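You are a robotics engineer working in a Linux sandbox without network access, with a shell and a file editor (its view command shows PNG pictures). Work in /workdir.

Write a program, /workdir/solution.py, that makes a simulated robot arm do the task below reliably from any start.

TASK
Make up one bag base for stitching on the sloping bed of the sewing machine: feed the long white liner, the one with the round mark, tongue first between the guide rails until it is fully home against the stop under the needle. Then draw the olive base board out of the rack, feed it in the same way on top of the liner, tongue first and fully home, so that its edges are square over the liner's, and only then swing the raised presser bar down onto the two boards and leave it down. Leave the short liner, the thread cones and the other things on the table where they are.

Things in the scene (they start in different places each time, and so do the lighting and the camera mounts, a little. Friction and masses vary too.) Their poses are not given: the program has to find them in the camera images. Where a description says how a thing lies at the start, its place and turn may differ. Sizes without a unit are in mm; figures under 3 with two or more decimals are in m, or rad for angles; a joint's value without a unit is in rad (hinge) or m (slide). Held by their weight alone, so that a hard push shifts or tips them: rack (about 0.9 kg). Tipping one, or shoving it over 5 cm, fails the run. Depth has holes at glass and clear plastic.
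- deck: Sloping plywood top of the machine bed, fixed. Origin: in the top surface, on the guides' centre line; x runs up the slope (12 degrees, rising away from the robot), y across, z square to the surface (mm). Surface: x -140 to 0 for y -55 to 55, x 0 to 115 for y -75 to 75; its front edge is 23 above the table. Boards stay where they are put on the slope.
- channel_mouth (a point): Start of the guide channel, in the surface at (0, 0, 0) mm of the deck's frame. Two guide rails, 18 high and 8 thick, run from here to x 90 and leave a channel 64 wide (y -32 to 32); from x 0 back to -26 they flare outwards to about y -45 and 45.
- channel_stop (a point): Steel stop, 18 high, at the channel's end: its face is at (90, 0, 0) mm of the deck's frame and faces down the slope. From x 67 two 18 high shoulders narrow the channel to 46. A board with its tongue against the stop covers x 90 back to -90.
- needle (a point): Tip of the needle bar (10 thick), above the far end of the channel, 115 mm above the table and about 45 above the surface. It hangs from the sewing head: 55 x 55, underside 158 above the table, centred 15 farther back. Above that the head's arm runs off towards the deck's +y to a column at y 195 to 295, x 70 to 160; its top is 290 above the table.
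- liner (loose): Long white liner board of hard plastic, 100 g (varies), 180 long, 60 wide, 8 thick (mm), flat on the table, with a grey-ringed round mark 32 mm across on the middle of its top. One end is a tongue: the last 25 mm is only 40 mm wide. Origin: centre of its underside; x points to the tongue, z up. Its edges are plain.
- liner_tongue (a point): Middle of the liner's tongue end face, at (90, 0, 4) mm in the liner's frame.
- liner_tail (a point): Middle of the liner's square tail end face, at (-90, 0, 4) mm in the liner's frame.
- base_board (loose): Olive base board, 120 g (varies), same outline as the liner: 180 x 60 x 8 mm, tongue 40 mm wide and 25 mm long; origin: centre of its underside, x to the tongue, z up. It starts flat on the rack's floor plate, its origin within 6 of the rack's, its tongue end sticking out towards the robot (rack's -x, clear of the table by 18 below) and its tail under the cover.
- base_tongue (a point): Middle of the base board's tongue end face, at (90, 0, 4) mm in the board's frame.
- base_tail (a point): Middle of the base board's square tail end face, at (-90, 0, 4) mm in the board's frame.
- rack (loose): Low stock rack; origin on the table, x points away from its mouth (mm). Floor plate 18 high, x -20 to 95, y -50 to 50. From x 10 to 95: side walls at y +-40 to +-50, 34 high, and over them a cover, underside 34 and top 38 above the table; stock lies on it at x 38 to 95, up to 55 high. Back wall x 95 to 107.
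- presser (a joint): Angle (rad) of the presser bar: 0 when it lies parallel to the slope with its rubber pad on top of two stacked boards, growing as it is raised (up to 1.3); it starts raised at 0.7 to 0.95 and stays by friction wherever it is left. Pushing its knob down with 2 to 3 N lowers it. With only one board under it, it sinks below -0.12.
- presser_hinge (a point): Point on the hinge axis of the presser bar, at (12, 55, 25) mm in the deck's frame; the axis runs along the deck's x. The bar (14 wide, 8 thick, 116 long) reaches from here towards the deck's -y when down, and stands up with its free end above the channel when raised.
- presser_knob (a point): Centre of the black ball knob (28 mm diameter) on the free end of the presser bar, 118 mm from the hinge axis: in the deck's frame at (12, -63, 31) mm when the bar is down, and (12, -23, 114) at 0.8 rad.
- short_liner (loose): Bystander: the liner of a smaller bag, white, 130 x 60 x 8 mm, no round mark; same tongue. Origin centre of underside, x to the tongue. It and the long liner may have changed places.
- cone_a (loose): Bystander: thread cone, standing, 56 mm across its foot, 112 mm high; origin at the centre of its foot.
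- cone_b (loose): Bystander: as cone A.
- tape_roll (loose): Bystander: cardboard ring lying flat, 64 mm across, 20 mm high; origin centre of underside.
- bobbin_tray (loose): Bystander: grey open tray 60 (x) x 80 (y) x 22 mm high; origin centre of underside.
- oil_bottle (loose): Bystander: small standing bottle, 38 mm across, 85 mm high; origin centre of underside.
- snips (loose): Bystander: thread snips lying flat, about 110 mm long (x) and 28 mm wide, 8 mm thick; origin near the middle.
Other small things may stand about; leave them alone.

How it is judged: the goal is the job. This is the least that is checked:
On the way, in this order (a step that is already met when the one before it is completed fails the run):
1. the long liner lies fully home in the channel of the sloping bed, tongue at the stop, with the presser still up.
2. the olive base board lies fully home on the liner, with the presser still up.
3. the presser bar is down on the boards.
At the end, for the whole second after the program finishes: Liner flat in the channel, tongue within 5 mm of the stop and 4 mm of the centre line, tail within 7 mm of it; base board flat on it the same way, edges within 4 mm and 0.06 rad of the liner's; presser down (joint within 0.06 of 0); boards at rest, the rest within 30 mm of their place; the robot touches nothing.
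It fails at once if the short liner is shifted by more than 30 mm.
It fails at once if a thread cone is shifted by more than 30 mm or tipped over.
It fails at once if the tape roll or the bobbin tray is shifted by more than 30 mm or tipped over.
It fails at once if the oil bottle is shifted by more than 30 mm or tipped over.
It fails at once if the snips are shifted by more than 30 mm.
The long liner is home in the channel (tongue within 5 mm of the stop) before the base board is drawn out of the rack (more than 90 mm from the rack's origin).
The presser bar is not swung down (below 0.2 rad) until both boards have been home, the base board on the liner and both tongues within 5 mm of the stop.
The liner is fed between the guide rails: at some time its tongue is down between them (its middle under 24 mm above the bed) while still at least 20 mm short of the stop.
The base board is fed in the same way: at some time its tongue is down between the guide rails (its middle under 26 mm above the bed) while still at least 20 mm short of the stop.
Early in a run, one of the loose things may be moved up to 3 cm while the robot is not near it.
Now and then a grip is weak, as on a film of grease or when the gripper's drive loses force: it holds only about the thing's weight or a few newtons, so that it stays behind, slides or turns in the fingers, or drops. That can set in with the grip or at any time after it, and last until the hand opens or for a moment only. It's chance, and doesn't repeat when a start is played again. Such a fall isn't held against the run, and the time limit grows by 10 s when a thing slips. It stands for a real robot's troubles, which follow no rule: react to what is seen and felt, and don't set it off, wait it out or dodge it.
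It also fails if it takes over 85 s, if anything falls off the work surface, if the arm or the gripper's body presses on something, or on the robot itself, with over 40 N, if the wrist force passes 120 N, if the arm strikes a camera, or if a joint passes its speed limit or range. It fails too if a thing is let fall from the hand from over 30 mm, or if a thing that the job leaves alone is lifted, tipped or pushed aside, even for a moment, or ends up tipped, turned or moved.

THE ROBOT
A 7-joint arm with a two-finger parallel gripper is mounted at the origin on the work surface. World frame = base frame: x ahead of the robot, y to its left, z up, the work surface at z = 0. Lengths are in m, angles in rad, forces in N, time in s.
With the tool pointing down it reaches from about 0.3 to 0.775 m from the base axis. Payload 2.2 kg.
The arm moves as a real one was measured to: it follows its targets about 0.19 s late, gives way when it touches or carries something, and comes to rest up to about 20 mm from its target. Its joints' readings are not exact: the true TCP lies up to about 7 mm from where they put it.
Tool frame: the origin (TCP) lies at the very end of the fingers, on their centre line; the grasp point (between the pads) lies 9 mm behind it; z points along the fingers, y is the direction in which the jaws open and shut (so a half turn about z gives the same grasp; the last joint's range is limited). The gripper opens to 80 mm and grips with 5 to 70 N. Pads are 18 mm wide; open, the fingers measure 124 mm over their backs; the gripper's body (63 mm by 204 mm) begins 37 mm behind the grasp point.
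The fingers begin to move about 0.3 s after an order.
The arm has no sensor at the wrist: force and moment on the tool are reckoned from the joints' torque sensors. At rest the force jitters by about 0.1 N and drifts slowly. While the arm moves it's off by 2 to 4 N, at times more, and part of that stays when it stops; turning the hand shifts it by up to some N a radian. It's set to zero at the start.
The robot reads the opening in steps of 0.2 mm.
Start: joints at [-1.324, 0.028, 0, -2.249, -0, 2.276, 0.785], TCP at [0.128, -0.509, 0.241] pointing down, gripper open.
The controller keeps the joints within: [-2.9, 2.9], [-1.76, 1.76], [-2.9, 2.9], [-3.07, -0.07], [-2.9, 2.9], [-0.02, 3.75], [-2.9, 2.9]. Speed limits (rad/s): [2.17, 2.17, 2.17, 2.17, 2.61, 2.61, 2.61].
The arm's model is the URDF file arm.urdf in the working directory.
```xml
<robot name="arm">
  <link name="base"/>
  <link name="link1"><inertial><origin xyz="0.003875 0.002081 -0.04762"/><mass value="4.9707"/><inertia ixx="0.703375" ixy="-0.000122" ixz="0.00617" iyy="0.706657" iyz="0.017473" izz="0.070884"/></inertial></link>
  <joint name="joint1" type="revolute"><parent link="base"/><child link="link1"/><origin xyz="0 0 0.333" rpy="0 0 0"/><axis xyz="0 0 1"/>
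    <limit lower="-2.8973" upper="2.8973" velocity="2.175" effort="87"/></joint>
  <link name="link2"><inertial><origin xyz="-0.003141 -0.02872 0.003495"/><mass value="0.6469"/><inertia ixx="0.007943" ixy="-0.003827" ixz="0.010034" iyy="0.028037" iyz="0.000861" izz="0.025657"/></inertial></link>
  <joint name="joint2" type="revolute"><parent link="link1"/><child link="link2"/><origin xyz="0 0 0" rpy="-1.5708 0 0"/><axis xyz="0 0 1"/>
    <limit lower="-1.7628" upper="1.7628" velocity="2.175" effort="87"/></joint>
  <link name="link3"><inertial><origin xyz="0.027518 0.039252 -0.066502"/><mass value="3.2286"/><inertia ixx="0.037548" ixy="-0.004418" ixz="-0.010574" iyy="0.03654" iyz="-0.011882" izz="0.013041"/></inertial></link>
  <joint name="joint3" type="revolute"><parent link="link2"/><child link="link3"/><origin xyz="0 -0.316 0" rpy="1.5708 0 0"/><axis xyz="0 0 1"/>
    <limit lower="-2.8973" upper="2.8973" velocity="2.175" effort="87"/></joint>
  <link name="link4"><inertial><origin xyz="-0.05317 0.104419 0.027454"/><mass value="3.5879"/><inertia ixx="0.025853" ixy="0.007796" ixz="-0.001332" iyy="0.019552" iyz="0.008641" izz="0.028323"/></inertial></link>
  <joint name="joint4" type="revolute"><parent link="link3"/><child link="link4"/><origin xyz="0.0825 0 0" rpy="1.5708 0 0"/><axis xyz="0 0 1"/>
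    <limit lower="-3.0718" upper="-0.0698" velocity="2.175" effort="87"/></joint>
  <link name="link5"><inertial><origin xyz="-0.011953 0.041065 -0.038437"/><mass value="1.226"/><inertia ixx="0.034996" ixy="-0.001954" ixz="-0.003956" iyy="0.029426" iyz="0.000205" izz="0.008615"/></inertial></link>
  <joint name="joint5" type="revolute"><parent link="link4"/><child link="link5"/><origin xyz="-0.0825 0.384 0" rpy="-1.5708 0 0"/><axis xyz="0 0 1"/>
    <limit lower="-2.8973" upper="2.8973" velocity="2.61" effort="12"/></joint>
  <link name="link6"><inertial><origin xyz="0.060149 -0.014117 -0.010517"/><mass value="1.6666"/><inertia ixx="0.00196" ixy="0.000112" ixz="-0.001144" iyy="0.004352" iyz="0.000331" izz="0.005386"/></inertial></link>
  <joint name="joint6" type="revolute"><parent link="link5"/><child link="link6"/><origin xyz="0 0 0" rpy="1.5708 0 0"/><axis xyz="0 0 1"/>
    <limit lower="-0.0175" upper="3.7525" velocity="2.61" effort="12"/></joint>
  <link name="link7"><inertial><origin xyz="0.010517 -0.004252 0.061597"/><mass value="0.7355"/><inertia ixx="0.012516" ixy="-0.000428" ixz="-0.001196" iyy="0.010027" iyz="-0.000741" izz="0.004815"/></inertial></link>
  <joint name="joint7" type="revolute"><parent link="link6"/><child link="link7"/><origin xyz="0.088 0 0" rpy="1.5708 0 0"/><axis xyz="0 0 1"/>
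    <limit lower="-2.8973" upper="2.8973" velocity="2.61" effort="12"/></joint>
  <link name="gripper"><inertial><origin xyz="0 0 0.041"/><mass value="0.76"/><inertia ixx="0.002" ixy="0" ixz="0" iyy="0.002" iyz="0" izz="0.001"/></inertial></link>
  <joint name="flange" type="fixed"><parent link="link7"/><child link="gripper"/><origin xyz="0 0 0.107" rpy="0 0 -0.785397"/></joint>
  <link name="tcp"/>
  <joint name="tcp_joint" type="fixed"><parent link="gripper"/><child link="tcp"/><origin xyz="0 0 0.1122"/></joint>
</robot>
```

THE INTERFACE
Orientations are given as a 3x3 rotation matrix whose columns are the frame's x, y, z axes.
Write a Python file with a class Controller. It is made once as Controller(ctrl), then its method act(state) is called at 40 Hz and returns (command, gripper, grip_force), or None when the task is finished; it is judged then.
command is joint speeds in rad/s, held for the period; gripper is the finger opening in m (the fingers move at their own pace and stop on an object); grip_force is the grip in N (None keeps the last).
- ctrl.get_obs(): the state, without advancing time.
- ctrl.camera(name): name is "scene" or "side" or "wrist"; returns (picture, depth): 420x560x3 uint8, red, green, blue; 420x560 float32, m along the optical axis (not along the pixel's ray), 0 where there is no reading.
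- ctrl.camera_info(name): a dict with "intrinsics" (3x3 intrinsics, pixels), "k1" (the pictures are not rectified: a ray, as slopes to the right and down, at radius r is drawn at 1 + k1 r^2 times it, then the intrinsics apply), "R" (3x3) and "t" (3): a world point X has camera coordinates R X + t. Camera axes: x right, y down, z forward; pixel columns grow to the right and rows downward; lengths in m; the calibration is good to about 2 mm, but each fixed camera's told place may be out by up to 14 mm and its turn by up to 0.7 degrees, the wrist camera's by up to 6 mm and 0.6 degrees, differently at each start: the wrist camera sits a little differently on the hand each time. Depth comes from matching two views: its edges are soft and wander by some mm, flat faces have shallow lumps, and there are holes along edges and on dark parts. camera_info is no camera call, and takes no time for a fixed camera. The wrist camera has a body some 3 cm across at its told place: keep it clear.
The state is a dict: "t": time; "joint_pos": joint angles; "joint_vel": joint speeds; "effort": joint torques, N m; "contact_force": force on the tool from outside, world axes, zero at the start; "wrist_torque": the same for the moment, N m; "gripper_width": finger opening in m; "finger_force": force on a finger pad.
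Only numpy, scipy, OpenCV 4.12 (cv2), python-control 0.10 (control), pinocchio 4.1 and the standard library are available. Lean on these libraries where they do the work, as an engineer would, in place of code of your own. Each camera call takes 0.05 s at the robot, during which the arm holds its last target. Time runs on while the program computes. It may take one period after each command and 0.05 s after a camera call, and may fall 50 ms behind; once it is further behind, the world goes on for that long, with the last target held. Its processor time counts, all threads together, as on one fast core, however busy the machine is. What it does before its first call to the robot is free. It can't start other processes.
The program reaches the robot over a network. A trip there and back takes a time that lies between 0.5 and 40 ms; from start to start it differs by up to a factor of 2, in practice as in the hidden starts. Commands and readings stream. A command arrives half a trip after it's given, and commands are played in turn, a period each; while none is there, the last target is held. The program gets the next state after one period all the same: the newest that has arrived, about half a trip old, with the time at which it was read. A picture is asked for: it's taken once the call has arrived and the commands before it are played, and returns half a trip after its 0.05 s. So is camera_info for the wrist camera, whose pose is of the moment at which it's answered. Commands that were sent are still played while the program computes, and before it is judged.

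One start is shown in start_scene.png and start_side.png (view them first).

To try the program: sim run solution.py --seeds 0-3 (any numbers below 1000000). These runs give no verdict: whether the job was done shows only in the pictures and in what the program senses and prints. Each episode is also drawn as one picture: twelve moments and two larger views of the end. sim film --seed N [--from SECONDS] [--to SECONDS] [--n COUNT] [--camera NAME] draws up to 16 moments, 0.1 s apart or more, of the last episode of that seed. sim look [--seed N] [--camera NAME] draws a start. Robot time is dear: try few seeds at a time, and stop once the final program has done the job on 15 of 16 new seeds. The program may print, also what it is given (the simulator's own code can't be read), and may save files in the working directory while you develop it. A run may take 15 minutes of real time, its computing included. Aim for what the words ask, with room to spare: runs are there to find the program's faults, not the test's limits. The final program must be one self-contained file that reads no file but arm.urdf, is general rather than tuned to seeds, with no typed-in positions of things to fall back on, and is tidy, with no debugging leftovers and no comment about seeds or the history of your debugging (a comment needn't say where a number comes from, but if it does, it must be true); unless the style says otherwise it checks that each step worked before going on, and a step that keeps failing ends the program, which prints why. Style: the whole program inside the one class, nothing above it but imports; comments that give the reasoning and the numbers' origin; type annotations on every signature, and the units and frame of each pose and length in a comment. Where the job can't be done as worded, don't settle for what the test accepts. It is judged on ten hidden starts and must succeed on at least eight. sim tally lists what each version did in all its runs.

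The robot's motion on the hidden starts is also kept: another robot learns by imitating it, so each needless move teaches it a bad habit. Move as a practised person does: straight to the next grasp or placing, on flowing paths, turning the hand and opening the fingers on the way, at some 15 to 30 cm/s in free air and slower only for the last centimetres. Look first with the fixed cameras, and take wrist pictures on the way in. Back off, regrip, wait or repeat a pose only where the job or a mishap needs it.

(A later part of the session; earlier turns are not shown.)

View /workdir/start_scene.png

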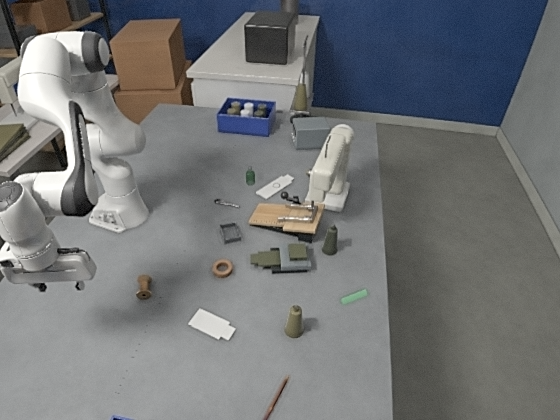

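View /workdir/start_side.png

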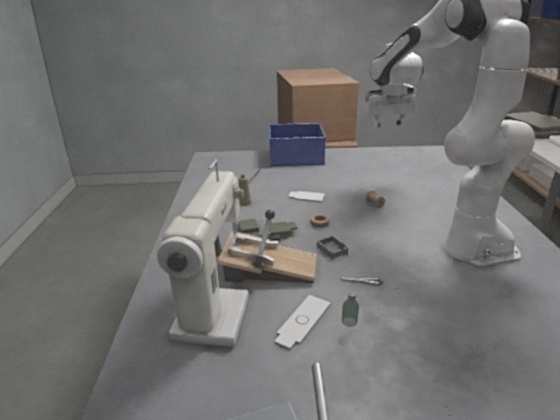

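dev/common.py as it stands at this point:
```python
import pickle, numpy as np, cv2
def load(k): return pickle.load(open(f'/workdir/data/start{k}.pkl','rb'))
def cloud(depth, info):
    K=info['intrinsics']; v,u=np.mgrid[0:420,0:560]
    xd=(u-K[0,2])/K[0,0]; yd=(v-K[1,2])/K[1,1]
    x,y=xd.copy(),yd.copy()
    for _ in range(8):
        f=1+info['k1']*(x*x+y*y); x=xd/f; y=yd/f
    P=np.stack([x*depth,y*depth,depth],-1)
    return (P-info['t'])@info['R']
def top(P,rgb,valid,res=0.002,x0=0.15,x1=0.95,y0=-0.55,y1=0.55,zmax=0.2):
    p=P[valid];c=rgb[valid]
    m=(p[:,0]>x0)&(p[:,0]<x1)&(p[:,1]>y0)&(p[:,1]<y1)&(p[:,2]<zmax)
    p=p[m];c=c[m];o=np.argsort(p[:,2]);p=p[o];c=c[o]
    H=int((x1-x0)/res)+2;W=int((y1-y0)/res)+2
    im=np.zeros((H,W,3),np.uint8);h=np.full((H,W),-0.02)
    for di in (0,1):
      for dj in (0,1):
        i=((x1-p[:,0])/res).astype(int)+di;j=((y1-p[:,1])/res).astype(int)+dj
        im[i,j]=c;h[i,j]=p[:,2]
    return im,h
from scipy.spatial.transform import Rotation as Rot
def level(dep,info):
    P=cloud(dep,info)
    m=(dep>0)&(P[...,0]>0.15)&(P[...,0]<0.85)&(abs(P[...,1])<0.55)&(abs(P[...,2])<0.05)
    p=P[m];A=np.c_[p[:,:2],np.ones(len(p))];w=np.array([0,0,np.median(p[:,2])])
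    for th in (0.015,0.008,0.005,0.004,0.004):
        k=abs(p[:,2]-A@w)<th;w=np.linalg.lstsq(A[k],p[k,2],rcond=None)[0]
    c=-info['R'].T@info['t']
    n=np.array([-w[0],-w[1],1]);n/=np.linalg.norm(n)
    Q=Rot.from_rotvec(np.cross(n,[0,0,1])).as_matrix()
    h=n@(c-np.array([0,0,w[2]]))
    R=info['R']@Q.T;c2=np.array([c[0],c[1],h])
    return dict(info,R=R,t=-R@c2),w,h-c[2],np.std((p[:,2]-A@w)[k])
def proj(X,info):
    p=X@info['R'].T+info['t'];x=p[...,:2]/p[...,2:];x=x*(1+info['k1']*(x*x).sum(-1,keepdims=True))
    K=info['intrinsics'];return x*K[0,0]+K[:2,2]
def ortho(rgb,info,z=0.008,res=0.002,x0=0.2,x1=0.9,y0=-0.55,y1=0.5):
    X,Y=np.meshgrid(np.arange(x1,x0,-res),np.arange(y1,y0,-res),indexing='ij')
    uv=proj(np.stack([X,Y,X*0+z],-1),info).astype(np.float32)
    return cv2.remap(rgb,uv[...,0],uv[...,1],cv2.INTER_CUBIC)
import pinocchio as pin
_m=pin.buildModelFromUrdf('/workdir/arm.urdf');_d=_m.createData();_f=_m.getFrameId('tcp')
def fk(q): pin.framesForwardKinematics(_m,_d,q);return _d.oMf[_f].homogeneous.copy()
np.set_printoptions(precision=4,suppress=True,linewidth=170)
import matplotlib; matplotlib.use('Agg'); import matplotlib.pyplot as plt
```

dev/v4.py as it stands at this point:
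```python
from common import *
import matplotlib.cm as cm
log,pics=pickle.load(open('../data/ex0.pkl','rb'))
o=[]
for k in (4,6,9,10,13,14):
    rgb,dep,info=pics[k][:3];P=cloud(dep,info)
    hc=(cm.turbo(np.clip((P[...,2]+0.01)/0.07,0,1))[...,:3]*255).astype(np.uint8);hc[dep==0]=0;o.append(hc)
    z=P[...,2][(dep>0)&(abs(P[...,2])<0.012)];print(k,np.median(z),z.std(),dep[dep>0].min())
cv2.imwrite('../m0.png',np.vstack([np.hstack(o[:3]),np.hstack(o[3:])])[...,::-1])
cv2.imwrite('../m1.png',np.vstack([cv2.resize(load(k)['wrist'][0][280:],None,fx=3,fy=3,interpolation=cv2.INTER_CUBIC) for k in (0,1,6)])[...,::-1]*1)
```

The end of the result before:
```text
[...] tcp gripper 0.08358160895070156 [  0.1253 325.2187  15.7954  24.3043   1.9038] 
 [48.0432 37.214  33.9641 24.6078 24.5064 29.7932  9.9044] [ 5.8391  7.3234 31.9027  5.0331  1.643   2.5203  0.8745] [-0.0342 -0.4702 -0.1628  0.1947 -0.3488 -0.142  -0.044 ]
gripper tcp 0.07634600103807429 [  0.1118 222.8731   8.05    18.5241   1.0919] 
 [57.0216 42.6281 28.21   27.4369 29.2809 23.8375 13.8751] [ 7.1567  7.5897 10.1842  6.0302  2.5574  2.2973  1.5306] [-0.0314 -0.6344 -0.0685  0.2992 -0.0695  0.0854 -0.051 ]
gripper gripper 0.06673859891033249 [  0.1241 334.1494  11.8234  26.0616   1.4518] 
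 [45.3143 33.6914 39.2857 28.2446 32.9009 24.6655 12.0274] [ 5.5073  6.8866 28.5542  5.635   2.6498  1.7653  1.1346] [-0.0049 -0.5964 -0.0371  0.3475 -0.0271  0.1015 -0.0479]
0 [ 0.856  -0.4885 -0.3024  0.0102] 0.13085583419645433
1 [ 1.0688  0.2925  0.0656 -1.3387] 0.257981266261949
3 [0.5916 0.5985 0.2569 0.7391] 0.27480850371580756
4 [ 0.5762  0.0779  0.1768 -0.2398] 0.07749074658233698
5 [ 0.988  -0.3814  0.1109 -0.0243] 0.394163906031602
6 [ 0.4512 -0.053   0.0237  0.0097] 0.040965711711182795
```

```bash
cd /workdir/dev; cat > arm.py <<'E'
# offline stand-in for the arm, fitted to the logged run
from common import *
class Arm:
    def __init__(s,q,x=None):
        s.m=pin.buildModelFromUrdf('/workdir/arm.urdf');s.d=s.m.createData();s.f=s.m.getFrameId('gripper')
        x=np.array(X0 if x is None else x);s.x=x
        s.q=q.copy();s.v=np.zeros(7);s.uf=q.copy();s.t=0;s.ht=[-1,0];s.hu=[q.copy(),q.copy()];s.fc=x[8:15].copy();s.bias=x[15:22].copy();s.ext=np.zeros(3)
    def target(s,t,u): s.ht.append(t);s.hu.append(u.copy())
    def run(s,T,dt=1/240):
        x=s.x;Kq=np.array([40,30,50,25,35,25,10.])*x[2];Dq=np.array([4,6,5,5,3,2,1.])*x[3]
        while s.t<T-1e-9:
            i=min(np.searchsorted(s.ht,s.t-x[0]),len(s.ht)-1);a=np.clip((s.t-x[0]-s.ht[i-1])/(s.ht[i]-s.ht[i-1]),0,1);u=s.hu[i-1]*(1-a)+s.hu[i]*a
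            s.uf+=(u-s.uf)*dt/(x[1]+dt)
            J=pin.computeFrameJacobian(s.m,s.d,s.q,s.f,pin.LOCAL_WORLD_ALIGNED)
            K=np.diag(Kq)+J.T@(np.repeat([400*x[4],15*x[4]],3)[:,None]*J);D=np.diag(Dq)+J.T@(np.repeat([37*x[5],2*x[5]],3)[:,None]*J)
            M=pin.crba(s.m,s.d,s.q);M=np.triu(M)+np.triu(M,1).T+np.diag([x[6]]*4+[x[7]]*3)
            tau=K@(s.uf-s.q)+s.bias+J[:3].T@s.ext-(pin.nonLinearEffects(s.m,s.d,s.q,s.v)-pin.computeGeneralizedGravity(s.m,s.d,s.q).copy())*0
            A=M+dt*D;b=M@s.v+dt*tau;v=s.v.copy()
            for _ in range(4):
                for j in range(7):
                    r=b[j]-A[j]@v+A[j,j]*v[j];v[j]=np.sign(r)*max(abs(r)-dt*s.fc[j],0)/A[j,j]
            s.v=v;s.q=s.q+v*dt;s.t+=dt
X0=[0.07,0.04,1,1,1,1,0.2,0.1,.86,1.07,.8,.9,.7,.9,.45,0,0,0,0,0,0,0]
if __name__=='__main__':
    from scipy.optimize import least_squares
    from multiprocessing import Pool
    log,pics=pickle.load(open('../data/ex0.pkl','rb'))
    t=np.array([s['t'] for s,q in log]);Q=np.array([s['joint_pos'] for s,q in log]);U=np.array([q for s,q in log])
    def res(x):
        a=Arm(Q[0],x);o=[]
        for i in range(len(t)):
            if i and t[i]-t[i-1]>0.03: a.target(t[i]-0.025+1e-4,U[i-1])
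            a.target(t[i]+1e-3,U[i])
        for i in range(len(t)): a.run(t[i],1/120);o.append(a.q-Q[i])
        return np.ravel(o)
    x=np.array(X0,float);r=res(x);print(r.std())
    with Pool(4) as P:
      for it in range(7):
        h=np.maximum(abs(x)*0.03,0.003);h[15:]=0.03
        Jc=(np.array(P.map(res,list(x+np.diag(h))))-r).T/h
        W=np.diag(0.004/np.maximum(np.abs(X0),0.15))
        x=x-np.linalg.solve(Jc.T@Jc+W@W*9,Jc.T@r+W@W@(x-X0));x[:8]=np.maximum(x[:8],0.002);r=res(x);print(r.std(),x)
    print(r.reshape(-1,7).std(0));np.save('x.npy',x)
E
OMP_NUM_THREADS=1 python3 arm.py
cat > v7.py <<'E'
from common import *
log,pics=pickle.load(open('../data/ex0.pkl','rb'))
S=[s for s,q in log]+[p[k] for p in pics for k in (4,5)];S.sort(key=lambda s:s['t'])
t=np.array([s['t'] for s in S]);Q=np.array([s['joint_pos'] for s in S])
i=pics[0][2];C=np.eye(4);C[:3,:3]=i['R'].T;C[:3,3]=-i['R'].T@i['t'];M=np.linalg.inv(fk(pics[0][5]['joint_pos']))@C
for k,p in enumerate(pics):
    o=[]
    for dl in (0,0.025,0.05,0.075,0.1):
        T=fk(np.array([np.interp(p[4]['t']-dl,t,Q[:,j]) for j in range(7)]));C=T@M
        P=cloud(p[1],dict(p[2],R=C[:3,:3].T,t=-C[:3,:3].T@C[:3,3]))
        m=(p[1]>0)&(abs(P[...,2])<0.02);x=P[m];A=np.c_[x[:,:2]-T[:2,3],np.ones(len(x))];w=np.array([0,0,np.median(x[:,2])])
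        for th in (.005,.003,.002,.002): kk=abs(A@w-x[:,2])<th;w=np.linalg.lstsq(A[kk],x[kk,2],rcond=None)[0]
        o.append(w)
    print(k,T[:3,3],np.array(o)[:,2]*1000,o[2][:2])
E
python3 v7.py
```

```text
0.004821787905888012
0.0024262624862287445 [ 0.0789  0.0359  1.0545  1.1706  1.027   0.9367  0.2609  0.0454  1.1335  1.0956  1.2906  0.9927  0.7076  0.8895  0.466  -0.0581  0.6482  0.0242 -0.231   0.0006  0.0382
 -0.0489]
0.002336863570980187 [ 0.0718  0.0427  0.9587  1.0566  0.9116  0.8383  0.1872  0.0419  1.0425  1.0252  1.1908  0.8874  0.6467  0.8163  0.4255 -0.0734  0.7614  0.0352 -0.3549  0.0069 -0.0082
 -0.0492]
0.002330717563127045 [ 0.0691  0.046   0.9637  1.0557  0.9153  0.8353  0.1936  0.0448  1.0395  1.0327  1.2051  0.8902  0.6501  0.8168  0.4264 -0.0702  0.7909  0.0436 -0.3837  0.0043 -0.0211
 -0.0482]
0.0023301181221461703 [ 0.0666  0.049   0.9689  1.0559  0.9155  0.8308  0.1982  0.0471  1.0393  1.0372  1.2093  0.8949  0.6539  0.8187  0.4285 -0.0675  0.8009  0.0518 -0.3928  0.0044 -0.0248
 -0.0481]
0.00233076301871158 [ 0.0647  0.0514  0.9754  1.0584  0.918   0.8293  0.2042  0.0489  1.0412  1.0428  1.215   0.9024  0.6585  0.8221  0.4312 -0.0656  0.8057  0.0593 -0.3958  0.0047 -0.0256
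 -0.0481]
0.002330381326345175 [ 0.0649  0.0514  0.973   1.0542  0.9161  0.8265  0.2008  0.0483  1.0387  1.0407  1.2161  0.9023  0.6567  0.8201  0.4302 -0.0651  0.8064  0.0647 -0.3979  0.0049 -0.0266
 -0.048 ]
0.002330740015605729 [ 0.0646  0.0518  0.9758  1.0561  0.9181  0.8273  0.2036  0.0487  1.0405  1.0433  1.2227  0.9063  0.6586  0.822   0.4313 -0.0645  0.8086  0.0702 -0.3993  0.0048 -0.0268
 -0.0481]
[0.0026 0.0019 0.0027 0.0022 0.0009 0.0035 0.0014]
0 [ 0.1282 -0.5089  0.239 ] [5.1836 5.1847 5.1858 5.1862 5.1862] [-0.0016 -0.0087]
1 [ 0.5445 -0.2557  0.1999] [5.4617 5.4632 5.4646 5.4661 5.4697] [ 0.0019 -0.0081]
2 [ 0.5457 -0.2563  0.1941] [0.1218 2.643  5.1625 7.4792 9.2929] [ 0.0018 -0.0078]
3 [ 0.5496 -0.258   0.155 ] [-1.1611  2.0925  5.3452  8.5454 11.6232] [ 0.0022 -0.0075]
4 [ 0.5503 -0.2583  0.1098] [5.3594 5.3615 5.3635 5.3633 5.3603] [ 0.0025 -0.0071]
5 [ 0.4663 -0.1068  0.2142] [5.5603 5.2101 4.8522 4.4302 3.8531] [-0.0009 -0.0136]
6 [0.4489 0.0296 0.1989] [4.6098 4.6094 4.609  4.6087 4.6081] [ 0.0135 -0.0186]
7 [0.4539 0.0287 0.1909] [-0.1781  2.2726  4.737   7.0645  9.0185] [ 0.0135 -0.017 ]
8 [0.4645 0.0269 0.1533] [0.3119 2.7642 5.2331 7.6601 9.9472] [ 0.0134 -0.0132]
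9 [0.4686 0.0315 0.1192] [5.5224 5.5242 5.5261 5.5279 5.531 ] [ 0.0131 -0.0102]
10 [0.4937 0.0306 0.0688] [5.4338 5.4335 5.4332 5.4325 5.4323] [ 0.013  -0.0092]
11 [0.4908 0.0307 0.0672] [5.3809 5.3808 5.3808 5.3794 5.3779] [ 0.0129 -0.009 ]
12 [0.4907 0.0313 0.0672] [5.379  5.3778 5.3766 5.3768 5.3778] [ 0.0128 -0.0089]
13 [0.4389 0.0953 0.209 ] [ 7.8749  6.1998  4.511   2.5553 -0.0641] [ 0.011  -0.0163]
14 [0.4958 0.2759 0.1591] [5.1899 5.1882 5.1864 5.1846 5.1828] [ 0.0068 -0.0077]
```

```bash
cd /workdir; cat > solution.py <<'E'
import itertools
from collections import deque
from collections.abc import Callable, Generator
from types import SimpleNamespace
from typing import Any

import cv2
import numpy as np
import pinocchio as pin
from scipy.spatial.transform import Rotation


class Controller:
    """Feeds the liner and the base board into the sewing machine and lowers the presser.

    Lengths are in m, angles in rad, forces in N. A pose is a 4x4 matrix, in the world (base) frame
    unless its comment names another. The deck, board and rack frames are those of the task sheet.
    The hand frame is the tool frame turned half round its x: origin at the fingertips, z up the
    fingers, x towards the wrist camera.

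    The job is a generator that yields one joint-speed command per period. A lead point runs along
    straight legs and a moving average of it is the reference, so that corners are rounded, and a
    goal that a wrist picture corrects on the way bends the path without a stop.
    """

    Steps = Generator[np.ndarray, None, None]  # yields joint speeds, rad/s

    class Failure(Exception):
        """The job cannot go on."""

    class Mishap(Exception):
        """A step went wrong in a way that another try can mend."""

    DT = 0.025  # s, control period

    # Boards, from the task sheet (m, board frame). Outlines run anticlockwise.
    HALF_LENGTH = 0.090
    WIDTH = 0.060
    THICKNESS = 0.008
    BOARD_OUTLINE = ((-0.090, -0.030), (0.065, -0.030), (0.065, -0.020), (0.090, -0.020),
                     (0.090, 0.020), (0.065, 0.020), (0.065, 0.030), (-0.090, 0.030))
    # Deck and presser, from the task sheet (m, deck frame).
    SLOPE = np.radians(12.0)
    DECK_HEIGHT = 0.023 + 0.140 * np.sin(SLOPE)  # of the deck's origin above the table
    DECK_OUTLINE = ((-0.140, -0.055), (0.0, -0.055), (0.0, -0.075), (0.115, -0.075),
                    (0.115, 0.075), (0.0, 0.075), (0.0, 0.055), (-0.140, 0.055))
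    HINGE = np.array([0.012, 0.055, 0.025])
    KNOB_ARM = 0.118
    KNOB_RADIUS = 0.014
    KNOB_LEAD = np.arcsin(0.006 / 0.118)  # rad: with the bar down the knob is 6 mm above the hinge
    # Rack, from the task sheet (m, rack frame).
    RACK_FLOOR = 0.018
    COVER_TOP = 0.038
    COVER_OUTLINE = ((0.010, -0.050), (0.107, -0.050), (0.107, 0.050), (0.010, 0.050))

    # The hand may go this far up the deck (m, deck x): the knob reaches back to x = -2 mm, and the
    # wrist, taken as 44 mm in radius, should pass it with some 10 mm to spare.
    HAND_LIMIT = -0.056
    TIP_GAP = 0.0015  # m, fingertips above the underside of the board they grip
    HOVER = 0.0015  # m, a board's underside above what it is fed over
    OPEN = 0.080  # m
    SQUEEZE = 65.0  # N: a board held off its middle is kept level by pad friction alone
    FAST, MEDIUM, SLOW = 0.30, 0.15, 0.06  # m/s: free air, near things, last centimetres
    TURN_RADIUS = 0.16  # m: a turn of 1 rad takes as long as a move of this length
    TRIES = 5

    # The arm's drive, fitted to logged moves: joint springs and dampers, more of both at the
    # flange, and dry friction.
    JOINT_SPRING = np.array([39.0, 29.0, 49.0, 24.0, 34.0, 24.0, 10.0])  # N m/rad
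    JOINT_DAMPER = np.array([4.2, 6.3, 5.3, 5.3, 3.2, 2.1, 1.1])  # N m s/rad
    FLANGE_SPRING = np.repeat([367.0, 13.8], 3)  # N/m, N m/rad
    FLANGE_DAMPER = np.repeat([30.6, 1.65], 3)  # N s/m, N m s/rad
    FRICTION = np.array([1.04, 1.04, 1.2, 0.9, 0.66, 0.82, 0.43])  # N m
    DELAY = 0.125  # s, from a command to the reading that shows it
    GAINS = (0.5, 3.0, 0.8, 6.0, 0.03)

    # Height map of the table within reach (m, world).
    CELL = 0.005
    MAP_CORNER = np.array([0.10, -0.70])
    MAP_SHAPE = (170, 280)

    def __init__(self, ctrl: Any) -> None:
        self.ctrl = ctrl
        cv2.setNumThreads(1)
        self.model = pin.buildModelFromUrdf("arm.urdf")
        self.data = self.model.createData()
        self.tcp_id = self.model.getFrameId("tcp")
        self.flange_id = self.model.getFrameId("gripper")
        self.board_shape = self._plate(self.BOARD_OUTLINE, self.THICKNESS)
        self.deck_shape = self._plate(self.DECK_OUTLINE, 0.0)
        self.cover_shape = self._plate(self.COVER_OUTLINE, self.COVER_TOP)
        self.hand_points = self._hand_points()
        self.kernel = np.hanning(21)[1:-1] / np.hanning(21).sum()  # half a second of smoothing
        self.rays: dict[str, np.ndarray] = {}
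        self.readings: deque = deque(maxlen=40)  # (time, joint angles)
        self.opening = self.OPEN
        self.watch: Callable[[SimpleNamespace], None] | None = None  # what to do with wrist pictures
        self.watch_period = 0.4  # s
        self.last_picture = 0.0  # s
        self.held: SimpleNamespace | None = None
        self.job = self._job()

    def act(self, state: dict) -> tuple[np.ndarray, float, float] | None:
        self._read(state)
        try:
            return next(self.job), self.opening, self.SQUEEZE
        except StopIteration:
            print(f"Done after {state['t']:.1f} s: both boards are home and the presser is down.")
        except self.Failure as reason:
            print(f"Stopped after {state['t']:.1f} s: {reason}.")
        return None

    # ------------------------------------------------------------------ geometry

    @staticmethod
    def _pose(x: float = 0.0, y: float = 0.0, z: float = 0.0,
              yaw: float = 0.0, pitch: float = 0.0, roll: float = 0.0) -> np.ndarray:
        """Pose from a shift (m) and turns (rad) about z, then the new y, then the new x."""
        pose = np.eye(4)
        pose[:3, :3] = pin.rpy.rpyToMatrix(float(roll), float(pitch), float(yaw))
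        pose[:3, 3] = x, y, z
        return pose

    @staticmethod
    def _coords(pose: np.ndarray) -> np.ndarray:
        """The six numbers that _pose takes, for a pose in any frame."""
        return np.r_[pose[:3, 3], pin.rpy.matrixToRpy(pose[:3, :3].copy())[::-1]]

    def _hand_coords(self, hand: np.ndarray) -> np.ndarray:
        """Coordinates of a hand pose (world), with the yaw on the side that the last joint reaches."""
        coords = self._coords(hand)
        middle = np.arctan2(coords[1], coords[0]) + np.pi / 4  # yaw with the last joint at zero
        coords[3] = middle + (coords[3] - middle + np.pi) % (2 * np.pi) - np.pi
        return coords

    @staticmethod
    def _apply(pose: np.ndarray, points: np.ndarray) -> np.ndarray:
        """Points (m) of the pose's own frame, in the frame that the pose is given in."""
        return points @ pose[:3, :3].T + pose[:3, 3]

    @staticmethod
    def _grid(*axes: Any) -> np.ndarray:
        """All combinations of the axes' values, one to a row."""
        return np.stack(np.meshgrid(*axes, indexing="ij"), axis=-1).reshape(-1, len(axes))

    def _plate(self, outline: tuple, top: float) -> SimpleNamespace:
        """Sample points (m, the thing's frame) on a flat top at height `top`, and along its rim."""
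        corners = np.array(outline)
        rim, normals = [], []
        for start, end in zip(corners, np.roll(corners, -1, axis=0)):
            length = np.linalg.norm(end - start)
            along = (end - start) / length
            # Depth rounds corners off, so keep 4 mm away from them.
            for distance in np.linspace(0.004, length - 0.004, int(length / 0.004) - 1):
                rim.append([*(start + distance * along), top])
                normals.append([along[1], -along[0], 0.0])
        low, high = corners.min(axis=0), corners.max(axis=0)
        face = self._grid(*(np.arange(a + 0.005, b, 0.005) for a, b in zip(low, high)), [top])
        contour = corners.astype(np.float32)
        inner = [cv2.pointPolygonTest(contour, (x, y), True) > 0.004 for x, y, _ in face]
        return SimpleNamespace(rim=np.array(rim), normals=np.array(normals), face=face[inner], top=top)

    def _hand_points(self) -> np.ndarray:
        """Points (m, hand frame) on the undersides of open fingers, body, camera and wrist."""
        around = np.linspace(0, 2 * np.pi, 14, endpoint=False)
        return np.vstack([
            self._grid([-0.009, 0.009], [-0.050, 0.050], [0.0]),
            self._grid([0.0], [-0.062, 0.062], [0.030]),
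            self._grid([-0.030, 0.0, 0.030], np.linspace(-0.100, 0.100, 11), [0.046]),
            self._grid([0.050, 0.080], [-0.018, 0.0, 0.018], [0.072]),
            np.c_[0.046 * np.cos(around), 0.046 * np.sin(around), np.full(14, 0.112)]])

    def _knob(self, angle: float) -> np.ndarray:
        """Centre of the presser's knob (m, deck frame) at a joint angle (rad)."""
        angle += self.KNOB_LEAD
        return self.HINGE + self.KNOB_ARM * np.array([0.0, -np.cos(angle), np.sin(angle)])

    # ------------------------------------------------------------------ arm

    def _read(self, state: dict) -> None:
        self.state = state
        self.readings.append((state["t"], state["joint_pos"]))
        self.hand = self._forward(state["joint_pos"])

    def _forward(self, joints: np.ndarray) -> np.ndarray:
        """Hand pose (world) at the given joint angles (rad)."""
        pin.framesForwardKinematics(self.model, self.data, joints)
        return self.data.oMf[self.tcp_id].homogeneous * [1.0, -1.0, -1.0, 1.0]

    @staticmethod
    def _joints_at(history: deque, time: float) -> np.ndarray:
        """Joint angles (rad) at a time (s), interpolated from (time, angles) pairs."""
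        times, joints = zip(*history)
        return np.array([np.interp(time, times, column) for column in np.transpose(joints)])

    def _inverse(self, hand: np.ndarray, joints: np.ndarray, effort: float) -> np.ndarray:
        """Joint angles (rad) for a hand pose (world) near that of `joints`.

        The spare freedom keeps the elbow upright, but swings it out when the last joint nears its
        limit: that closes the gap in the headings it can reach. `effort` scales that swing.
        """
        joints = joints.copy()
        for first in (True, False):
            now = self._forward(joints)
            error = np.r_[hand[:3, 3] - now[:3, 3], pin.log3(hand[:3, :3] @ now[:3, :3].T)]
            jacobian = pin.computeFrameJacobian(self.model, self.data, joints, self.tcp_id,
                                                pin.LOCAL_WORLD_ALIGNED)
            inverse = jacobian.T @ np.linalg.inv(jacobian @ jacobian.T + 1e-6 * np.eye(6))
            joints += inverse @ error
            if first:
                wish = -joints * [0.0, 0.0, 0.5, 0.0, 0.5, 0.0, 0.0]
                wish[6] = -12.0 * (joints[6] - np.clip(joints[6], -2.55, 2.55))
                joints += effort * np.clip(wish - inverse @ (jacobian @ wish), -1.0, 1.0)
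        return joints

    def _start_tracking(self) -> None:
        self.sent = self.state["joint_pos"].copy()  # the drive's target, rad
        self.trim = np.zeros(7)  # integral of the joint errors, rad
        self.lead = self._hand_coords(self.hand)
        self._halt()

    def _halt(self) -> None:
        """Drops what is left of the path and makes the present pose the reference."""
        yaw = self.lead[3] if not hasattr(self, "reference") else self.reference[3]
        self.joints_ref = self.state["joint_pos"] + self.DELAY * self.state["joint_vel"]
        self.speeds_ref = np.zeros(7)
        self.lead = self._coords(self._forward(self.joints_ref))
        self.lead[3] = yaw + (self.lead[3] - yaw + np.pi) % (2 * np.pi) - np.pi
        self.reference = self.lead.copy()
        self.trail = deque([self.lead.copy()] * len(self.kernel), maxlen=len(self.kernel))
        self.plan: deque = deque([(self.state["t"], self.joints_ref)], maxlen=20)
        self.calm_force = self.state["contact_force"].copy()

    def _tick(self) -> Steps:
        """One period: advances the reference and steers the drive's target so the arm stays on it."""
        if self.watch and self.state["t"] - self.last_picture >= self.watch_period:
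            self.watch(self._picture("wrist"))
        self.trail.append(self.lead.copy())
        previous, self.reference = self.reference, self.kernel @ np.array(self.trail)
        # The elbow moves only while the hand does, so that it never disturbs a hand at rest.
        effort = min(self._distance(self.reference - previous) * 20.0, 0.05)
        joints = self._inverse(self._pose(*self.reference), self.joints_ref, effort)
        speeds = (joints - self.joints_ref) / self.DT
        accelerations = (speeds - self.speeds_ref) / self.DT
        self.joints_ref, self.speeds_ref = joints, speeds
        self.plan.append((self.state["t"], joints))
        error = self._joints_at(self.plan, self.state["t"] - self.DELAY) - self.state["joint_pos"]

        jacobian = pin.computeFrameJacobian(self.model, self.data, joints, self.flange_id,
                                            pin.LOCAL_WORLD_ALIGNED)
        spring = np.diag(self.JOINT_SPRING) + jacobian.T * self.FLANGE_SPRING @ jacobian
        damper = np.diag(self.JOINT_DAMPER) + jacobian.T * self.FLANGE_DAMPER @ jacobian
        inertia = pin.crba(self.model, self.data, joints)
        kp, ki, share, pull, soft = self.GAINS
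        torque = (damper @ speeds + inertia @ accelerations
                  + share * self.FRICTION * np.tanh((speeds + pull * error) / soft))
        self.trim = np.clip(self.trim + ki * self.DT * np.clip(error, -0.01, 0.01), -0.035, 0.035)
        target = joints + np.linalg.solve(spring, torque) + kp * error + self.trim
        target = np.clip(target, self.model.lowerPositionLimit + 0.01, self.model.upperPositionLimit - 0.01)
        limit = 0.9 * self.model.velocityLimit
        command = np.clip((target - self.sent) / self.DT, -limit, limit)
        self.sent += command * self.DT
        yield command
        # The force reading wanders by several N as the arm moves; a touch is a departure from its
        # recent mean.
        self.calm_force += 0.02 * (self.state["contact_force"] - self.calm_force)
        if np.linalg.norm(self.state["contact_force"] - self.calm_force) > 20.0:
            self.trim[:] = 0.0
            raise self.Mishap("the hand met something")

    def _distance(self, step: np.ndarray) -> np.ndarray:
        """Length (m) of a step in hand coordinates: its shift or its turn, whichever takes longer."""
        return np.maximum(np.linalg.norm(step[..., :3], axis=-1),
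                          self.TURN_RADIUS * np.linalg.norm(step[..., 3:], axis=-1))

    def _go(self, *legs: tuple[Callable[[], np.ndarray], float]) -> Steps:
        """Runs the lead point along legs of (goal, speed in m/s); the arm is some 0.4 s behind it.

        A goal is a function that gives a hand pose (world) from the newest estimates.
        """
        time_left = self.DT
        for goal, speed in legs:
            while True:
                step = self._coords(goal()) - self.lead
                step[3] = (step[3] + np.pi) % (2 * np.pi) - np.pi
                needed = self._distance(step) / speed
                if needed <= time_left:
                    self.lead += step
                    time_left -= needed
                    break
                self.lead += step * time_left / needed
                time_left = self.DT
                yield from self._tick()
        yield from self._tick()

    def _wait(self, done: Callable[[], bool], timeout: float,
              goal: Callable[[], np.ndarray] | None = None) -> Steps:
        """Keeps tracking, on `goal` if there is one, until done() or for `timeout` s."""
        end = self.state["t"] + timeout
        while not done() and self.state["t"] < end:
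            yield from self._go((goal, self.SLOW)) if goal else self._tick()

    def _gap(self) -> float:
        """How far (m) the hand is from the lead point."""
        return float(np.linalg.norm(self.hand[:3, 3] - self.lead[:3]))

    # ------------------------------------------------------------------ cameras

    def _view(self, name: str, colour: np.ndarray, depth: np.ndarray, info: dict) -> SimpleNamespace:
        """A picture with its lens; `pose` is the camera's pose (world) as told."""
        pose = np.eye(4)
        pose[:3, :3], pose[:3, 3] = info["R"].T, -info["R"].T @ info["t"]
        if name not in self.rays:
            pixels = self._grid(np.arange(depth.shape[0]), np.arange(depth.shape[1]))[:, None, ::-1]
            slopes = cv2.undistortPoints(pixels.astype(np.float32), info["intrinsics"],
                                         np.array([info["k1"], 0.0, 0.0, 0.0]))
            self.rays[name] = np.dstack([slopes.reshape(*depth.shape, 2), np.ones_like(depth)])
        depth = cv2.medianBlur(depth, 3)  # fills the single-pixel holes
        depth[depth <= 0] = np.nan
        return SimpleNamespace(colour=colour, depth=depth, rays=self.rays[name], pose=pose,
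                               intrinsics=info["intrinsics"], k1=info["k1"])

    def _picture(self, name: str) -> SimpleNamespace:
        """Takes a picture; `hand` is the hand's pose (world) at that moment."""
        view = self._view(name, *self.ctrl.camera(name), self.lenses[name])
        self._read(self.ctrl.get_obs())
        self.last_picture = self.state["t"]
        # A picture is exposed 0.05 s before the call returns.
        view.hand = self._forward(self._joints_at(self.readings, self.state["t"] - 0.05))
        if name == "wrist":
            view.pose = view.hand @ self.mount
        return view

    def _cloud(self, view: SimpleNamespace, stride: int = 1) -> np.ndarray:
        """The point (m, world) seen in each pixel, NaN where there is no reading."""
        return self._apply(view.pose, view.rays[::stride, ::stride] * view.depth[::stride, ::stride, None])

    @staticmethod
    def _smooth(depth: np.ndarray, jump: float, size: int) -> np.ndarray:
        """Pixels with a reading and no step of over `jump` m among the size x size around them."""
        spread = cv2.morphologyEx(np.nan_to_num(depth), cv2.MORPH_GRADIENT, np.ones((size, size)))
        return np.isfinite(depth) & (spread < jump)

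    def _sample(self, view: SimpleNamespace, image: np.ndarray, frame: np.ndarray,
                points: np.ndarray) -> tuple[np.ndarray, np.ndarray]:
        """Values of `image` where points (m, in `frame`) are drawn, and the points' depths (m)."""
        seen = self._apply((np.linalg.inv(view.pose) @ frame).astype(np.float32),
                           points.reshape(-1, 3).astype(np.float32))
        depth = np.maximum(seen[:, 2], 0.01)
        x, y = seen[:, 0] / depth, seen[:, 1] / depth
        radius2 = np.minimum(x * x + y * y, 2.0)  # farther out the lens formula would fold back
        scale = (1 + view.k1 * radius2) * view.intrinsics[0, 0]
        maps = [(slope * scale + centre).astype(np.float32).reshape(-1, points.shape[-2])
                for slope, centre in zip((x, y), view.intrinsics[:2, 2])]
        values = cv2.remap(image, *maps, cv2.INTER_LINEAR, borderValue=np.nan)
        return values.reshape(points.shape[:-1]), depth.reshape(points.shape[:-1])

    def _relief(self, view: SimpleNamespace, frame: np.ndarray, points: np.ndarray) -> np.ndarray:
        """How far (m, along z of `frame`) the seen surface is above points (m, in `frame`)."""
        measured, depth = self._sample(view, view.depth, frame, points)
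        camera_height = (np.linalg.inv(frame) @ view.pose)[2, 3]
        return (camera_height - points[..., 2]) * (1 - measured / depth)

    @staticmethod
    def _plane(points: np.ndarray, bands: tuple[float, ...]) -> np.ndarray:
        """(a, b, c) of z = a x + b y + c through most of the points (m), within ever narrower bands."""
        rows = np.c_[points[:, :2], np.ones(len(points))]
        plane = np.array([0.0, 0.0, np.median(points[:, 2])])
        for band in bands:
            near = np.abs(rows @ plane - points[:, 2]) < band
            plane = np.linalg.lstsq(rows[near], points[near, 2], rcond=None)[0]
        return plane

    def _calibrate_wrist(self, view: SimpleNamespace) -> None:
        """Finds the camera's pose in the hand frame from the open fingers, and the table's height.

        The told mount is out by up to 6 mm, too much for gripping an 8 mm board. Each pad shows its
        inner face, its upper face and the side towards the camera.
        """
        told = np.linalg.inv(view.hand) @ view.pose
        points = self._apply(np.linalg.inv(view.hand), self._cloud(view)[self._smooth(view.depth, 0.006, 5)])
        points = points[(np.abs(points[:, 0]) < 0.020) & (np.abs(points[:, 2] - 0.012) < 0.018)]
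        corners = []
        for side in (-1, 1):
            finger = points[side * points[:, 1] > 0.025]
            if len(finger) < 200:
                raise self.Failure("the wrist camera does not show the fingers")
            inner = np.percentile(side * finger[:, 1], 1)
            pad = finger[np.abs(side * finger[:, 1] - inner - 0.005) < 0.0025]
            upper = np.median(pad[:, 2])
            front = np.median(pad[pad[:, 2] < upper - 0.003, 0])
            corners.append([front, side * inner, np.median(pad[pad[:, 0] < front - 0.003, 2])])
        middle, across = np.mean(corners, axis=0), np.subtract(corners[1], corners[0])
        seen = self._pose(*middle, yaw=-across[0] / across[1], roll=across[2] / across[1])
        self.mount = self._pose(0.009, 0.0, 0.018) @ np.linalg.inv(seen) @ told  # pads: 18 x 18 mm
        view.pose = view.hand @ self.mount
        # The joints' readings are a little out, so the table need not be at z = 0 as they tell it.
        points = self._cloud(view, 4).reshape(-1, 3) - [*view.hand[:2, 3], 0.0]
        self.table = self._plane(points[np.abs(points[:, 2]) < 0.03], (0.008, 0.003, 0.002))[2]

    def _level(self, view: SimpleNamespace) -> None:
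        """Corrects a fixed camera's tilt and height so that the table it sees is the table."""
        points = self._cloud(view, 3).reshape(-1, 3)
        points = points[(np.abs(points[:, 2]) < 0.05) & (np.linalg.norm(points[:, :2], axis=1) < 0.85)]
        a, b, c = self._plane(points, (0.015, 0.008, 0.005, 0.004))
        view.pose[:3, :3] = Rotation.from_rotvec([-b, a, 0.0]).as_matrix() @ view.pose[:3, :3]
        view.pose[2, 3] += self.table - np.dot([a, b, c], [*view.pose[:2, 3], 1.0])

    # ------------------------------------------------------------------ finding things

    @staticmethod
    def _place(points: np.ndarray, places: np.ndarray) -> np.ndarray:
        """Copies of the points (m), one for each planar place (x, y, yaw)."""
        cos, sin = np.cos(places[:, 2:]), np.sin(places[:, 2:])
        x, y, z = points.T
        return np.stack(np.broadcast_arrays(places[:, :1] + cos * x - sin * y,
                                            places[:, 1:2] + sin * x + cos * y, z), axis=-1)

    @staticmethod
    def _stencil(shape: SimpleNamespace, margin: float, every: int) -> np.ndarray:
        """Pairs of points (m, the thing's frame) `margin` inside and outside a plate's rim."""
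        rim, normals = shape.rim[::every], shape.normals[::every]
        return np.stack([rim - margin * normals, rim + margin * normals])

    def _match_relief(self, view: SimpleNamespace, frame: np.ndarray, stencil: np.ndarray,
                      tolerance: float, places: np.ndarray) -> np.ndarray:
        """Scores places (x, y, yaw in `frame`) up to 1: a surface inside the rim, a drop outside it.

        Points that are hidden, or have no reading, count neither way.
        """
        inner, outer = (self._relief(view, frame, self._place(points, places)) for points in stencil)
        surface = (np.abs(inner) < tolerance) * 1.0 - (inner < -tolerance)
        drop = (outer < -tolerance) * 1.0 - (np.abs(outer) < tolerance)
        return np.minimum(surface, drop).mean(axis=1) / 2 + (surface + drop).mean(axis=1) / 4

    def _match_liner(self, view: SimpleNamespace, frame: np.ndarray, places: np.ndarray) -> np.ndarray:
        """Scores places (x, y, yaw in `frame`) for the long liner: a bright outline and a dark ring.

        Seen from a fixed camera, its 8 mm hardly stand out from the lumps in the depth.
        """
        around = np.linspace(0, 2 * np.pi, 12, endpoint=False)
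        circle = np.c_[np.cos(around), np.sin(around), np.zeros(12)]
        mark = np.stack([0.006 * circle, 0.015 * circle]) + [0.0, 0.0, self.THICKNESS]
        score = np.zeros(len(places))
        for stencil, weight in ((self._stencil(self.board_shape, 0.005, 2), 0.85), (mark, 0.15)):
            inner, outer = (self._sample(view, view.brightness, frame, self._place(points, places))[0]
                            for points in stencil)
            score += weight * np.nan_to_num(np.tanh((inner - outer) / 0.15)).mean(axis=1)
        return score

    def _search(self, score: Callable[[np.ndarray], np.ndarray], places: np.ndarray,
                step: float, turn: float) -> tuple[np.ndarray, float]:
        """Best (x, y, yaw) and its score, from places spaced `step` m and `turn` rad, then finer."""
        scores = score(places)
        for _ in range(3):
            step, turn = step / 2, turn / 2
            around = self._grid(*([-size, 0.0, size] for size in (step, step, turn)))
            places = (places[np.argsort(scores)[-6:], None] + around).reshape(-1, 3)
            scores = score(places)
        return places[np.argmax(scores)], float(scores.max())

    def _candidates(self, view: SimpleNamespace, low: float, high: float, yaws: np.ndarray,
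                    where: np.ndarray | bool = True) -> np.ndarray:
        """Places (x, y, yaw; world), 10 mm apart, in reach and `low` to `high` m above the table."""
        cloud = self._cloud(view)
        height, reach = cloud[..., 2] - self.table, np.linalg.norm(cloud[..., :2], axis=-1)
        points = cloud[where & (low < height) & (height < high) & (0.3 < reach) & (reach < 0.8)]
        cells, counts = np.unique(np.round(points[:, 0] * 100) + 1j * np.round(points[:, 1] * 100),
                                  return_counts=True)
        cells = cells[np.argsort(counts)[-30000 // len(yaws):]]
        return np.array([(cell.real / 100, cell.imag / 100, yaw) for cell in cells for yaw in yaws]
                        ).reshape(-1, 3)

    def _survey(self, views: list[SimpleNamespace]) -> None:
        """Finds deck, presser, rack and liner with the fixed cameras, to about 10 mm."""
        table = self._pose(z=self.table)
        slope = self._pose(z=self.DECK_HEIGHT, pitch=-self.SLOPE)
        deck_stencil = self._apply(slope, self._stencil(self.deck_shape, 0.007, 3))
        # The board lies in the rack tongue outwards; only the part before the cover shows.
        racked = self._pose(z=self.RACK_FLOOR, yaw=np.pi)
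        board_stencil = self._apply(racked, self._stencil(self.board_shape, 0.006, 2))
        rack_stencil = np.hstack([board_stencil[:, board_stencil[0, :, 0] < -0.020],
                                  self._stencil(self.cover_shape, 0.006, 3)])
        away = np.arange(-0.9, 0.91, 0.12)  # deck and rack both face the robot
        found: dict[str, list] = {"deck": [], "rack": [], "liner": []}
        for view in views:
            self._level(view)
            colour = np.log(view.colour.astype(np.float32) + 1)
            view.brightness = colour.mean(axis=2)
            wooden = colour[..., 0] - colour[..., 2] > 0.2
            bright = view.brightness - cv2.blur(view.brightness, (45, 45)) > 0.1
            for name, places, score in (
                    ("deck", self._candidates(view, 0.044, 0.064, away, wooden),
                     lambda at: self._match_relief(view, table, deck_stencil, 0.006, at)),
                    ("rack", self._candidates(view, 0.021, 0.036, away, ~wooden),
                     lambda at: self._match_relief(view, table, rack_stencil, 0.006, at)),
                    ("liner", self._candidates(view, 0.003, 0.014, np.arange(48) * np.pi / 24, bright),
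                     lambda at: self._match_liner(view, table, at))):
                found[name].append(self._search(score, places, 0.010, 0.12) if len(places)
                                   else (np.zeros(3), 0.0))
        self.found = found
E
cd dev; cat > t1.py <<'E'
from common import *
import sys,os,time; os.chdir('/workdir'); sys.path.insert(0,'/workdir')
from solution import Controller as C
C._job=lambda s:None
for k in range(12):
    d=load(k);c=C(None);c._read(d['s']);t0=time.process_time()
    v={n:c._view(n,*d[n]) for n in ('scene','side','wrist')};v['wrist'].hand=c.hand
    c._calibrate_wrist(v['wrist']);t1=time.process_time()
    c._survey([v['scene'],v['side']])
    print(k,c._coords(c.mount)*[1e3,1e3,1e3,1,1,1],round(c.table*1e3,1),round(t1-t0,2),round(time.process_time()-t1,2))
    for n,f in c.found.items(): print('   ',n,*[f'{p} {s:.2f}' for p,s in f],'bearing %.2f r %.3f'%(np.arctan2(f[0][0][1],f[0][0][0]),np.hypot(*f[0][0][:2])))
E
OMP_NUM_THREADS=1 python3 t1.py
```

```text
0 [69.5746 -1.1529 90.4454 -1.571  -0.0115  2.8256] 3.1 0.21 1.54
    deck [ 0.5737 -0.01   -0.195 ] 0.71 [ 0.5775  0.0062 -0.21  ] 0.76 bearing -0.02 r 0.574
    rack [ 0.5775 -0.2725 -0.03  ] 0.94 [ 0.585  -0.2612 -0.03  ] 0.45 bearing -0.44 r 0.639
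    liner [0.5762 0.2562 4.7274] 0.94 [0.575  0.2588 4.7383] 0.96 bearing 0.42 r 0.631
1 [68.8017 -8.53   91.2867 -1.5763 -0.0023  2.8256] 3.6 0.19 1.35
    deck [0.5625 0.2175 0.165 ] 0.68 [0.5613 0.2313 0.195 ] 0.52 bearing 0.37 r 0.603
    rack [ 0.6287 -0.11    0.075 ] 0.76 [ 0.6225 -0.07    0.72  ] 0.16 bearing -0.17 r 0.638
    liner [ 0.5225 -0.2925  4.4506] 0.98 [ 0.52   -0.2925  4.4356] 0.89 bearing -0.51 r 0.599
2 [71.3587 -3.8784 93.2192 -1.5661  0.006   2.8257] 2.5 0.17 1.39
    deck [ 0.6125  0.1375 -0.15  ] 0.75 [ 0.625  0.145 -0.165] 0.80 bearing 0.22 r 0.628
    rack [ 0.5687 -0.255  -0.615 ] 0.94 [ 0.5875 -0.2475 -0.57  ] 0.65 bearing -0.42 r 0.623
    liner [0.5288 0.36   2.5171] 0.83 [0.545  0.3588 2.573 ] 0.97 bearing 0.60 r 0.640
3 [66.0109 -3.1506 89.8527 -1.5672 -0.0076  2.8256] 3.2 0.17 1.55
    deck [0.5525 0.2    0.015 ] 0.74 [0.5613 0.21   0.03  ] 0.62 bearing 0.35 r 0.588
    rack [ 0.545  -0.2712 -0.12  ] 0.83 [ 0.5525 -0.255  -0.09  ] 0.54 bearing -0.46 r 0.609
    liner [ 0.4675 -0.445   1.5558] 0.99 [ 0.4675 -0.4337  1.5558] 0.81 bearing -0.76 r 0.645
4 [65.5652 -4.1431 97.0829 -1.5766 -0.005   2.8257] 3.2 0.17 1.57
    deck [ 0.615  0.21  -0.18 ] 0.77 [ 0.6288  0.2075 -0.195 ] 0.87 bearing 0.33 r 0.650
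    rack [ 0.5887 -0.1237 -0.345 ] 0.69 [ 0.61  -0.125 -0.285] 0.62 bearing -0.21 r 0.602
    liner [ 0.445  -0.295   3.3434] 0.98 [ 0.4587 -0.3063  3.3475] 0.85 bearing -0.59 r 0.534
5 [62.5895 -2.2916 95.1724 -1.5642 -0.0004  2.8256] 3.0 0.19 1.32
    deck [ 0.6162  0.0187 -0.06  ] 0.75 [ 0.6187  0.02   -0.12  ] 0.69 bearing 0.03 r 0.617
    rack [ 0.5375 -0.1888 -0.465 ] 0.86 [ 0.5425 -0.1888 -0.48  ] 0.57 bearing -0.34 r 0.570
    liner [0.54   0.3287 3.0257] 0.91 [0.5437 0.3213 3.0257] 0.96 bearing 0.55 r 0.632
6 [66.6142 -2.5534 88.1407 -1.5763 -0.0033  2.8256] 3.1 0.17 1.53
    deck [ 0.6325  0.03   -0.    ] 0.69 [ 0.6275  0.0437 -0.06  ] 0.65 bearing 0.05 r 0.633
    rack [ 0.6412 -0.2025 -0.    ] 0.92 [ 0.6362 -0.1938 -0.075 ] 0.45 bearing -0.31 r 0.672
    liner [0.5588 0.2725 4.7574] 0.96 [0.5613 0.2762 4.7533] 0.98 bearing 0.45 r 0.622
7 [66.2173 -6.5081 90.719  -1.5774 -0.0004  2.8257] 4.1 0.18 1.5
    deck [ 0.5762  0.1162 -0.135 ] 0.76 [ 0.5775  0.1325 -0.15  ] 0.67 bearing 0.20 r 0.588
    rack [ 0.6013 -0.2112 -0.225 ] 0.76 [ 0.615  -0.2013 -0.255 ] 0.46 bearing -0.34 r 0.637
    liner [ 0.44   -0.345   3.5493] 0.98 [ 0.45   -0.3438  3.5602] 0.83 bearing -0.66 r 0.559
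8 [68.1289 -6.7509 91.0956 -1.5632  0.0066  2.8257] 3.1 0.17 1.24
    deck [0.535  0.1738 0.12  ] 0.70 [0.5225 0.1738 0.15  ] 0.49 bearing 0.31 r 0.563
    rack [ 0.6275 -0.2225 -0.105 ] 0.91 [ 0.4825  0.11   -0.165 ] 0.18 bearing -0.34 r 0.666
    liner [ 0.4687 -0.375   0.3218] 0.98 [ 0.4538 -0.3837  0.3368] 0.78 bearing -0.67 r 0.600
9 [66.8688 -2.2886 90.7063 -1.5719  0.0016  2.8256] 3.6 0.18 1.29
    deck [0.5975 0.0775 0.12  ] 0.80 [0.6213 0.0925 0.105 ] 0.50 bearing 0.13 r 0.603
    rack [ 0.53  -0.285 -0.33 ] 0.92 [ 0.5513 -0.2725 -0.285 ] 0.78 bearing -0.49 r 0.602
    liner [0.5212 0.3    1.4999] 0.92 [0.5375 0.305  1.5149] 0.95 bearing 0.52 r 0.601
10 [70.2151 -7.7168 95.1844 -1.5734 -0.005   2.8257] 3.4 0.18 1.31
    deck [ 0.5787  0.07   -0.165 ] 0.86 [ 0.58    0.0788 -0.165 ] 0.65 bearing 0.12 r 0.583
    rack [ 0.6012 -0.2038  0.15  ] 0.82 [ 0.6112 -0.19    0.21  ] 0.38 bearing -0.33 r 0.635
    liner [ 0.3875 -0.4175  1.8585] 0.99 [ 0.39   -0.4175  1.8926] 0.81 bearing -0.82 r 0.570
11 [71.3776 -3.6212 94.2448 -1.5688  0.009   2.8257] 3.0 0.18 1.39
    deck [ 0.5587  0.1725 -0.18  ] 0.73 [ 0.58    0.1837 -0.195 ] 0.82 bearing 0.30 r 0.585
    rack [ 0.6237 -0.095  -0.21  ] 0.54 [ 0.64   -0.0788 -0.18  ] 0.33 bearing -0.15 r 0.631
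    liner [ 0.5625 -0.3962  4.2297] 0.99 [ 0.5887 -0.3925  4.2747] 0.84 bearing -0.61 r 0.688
```

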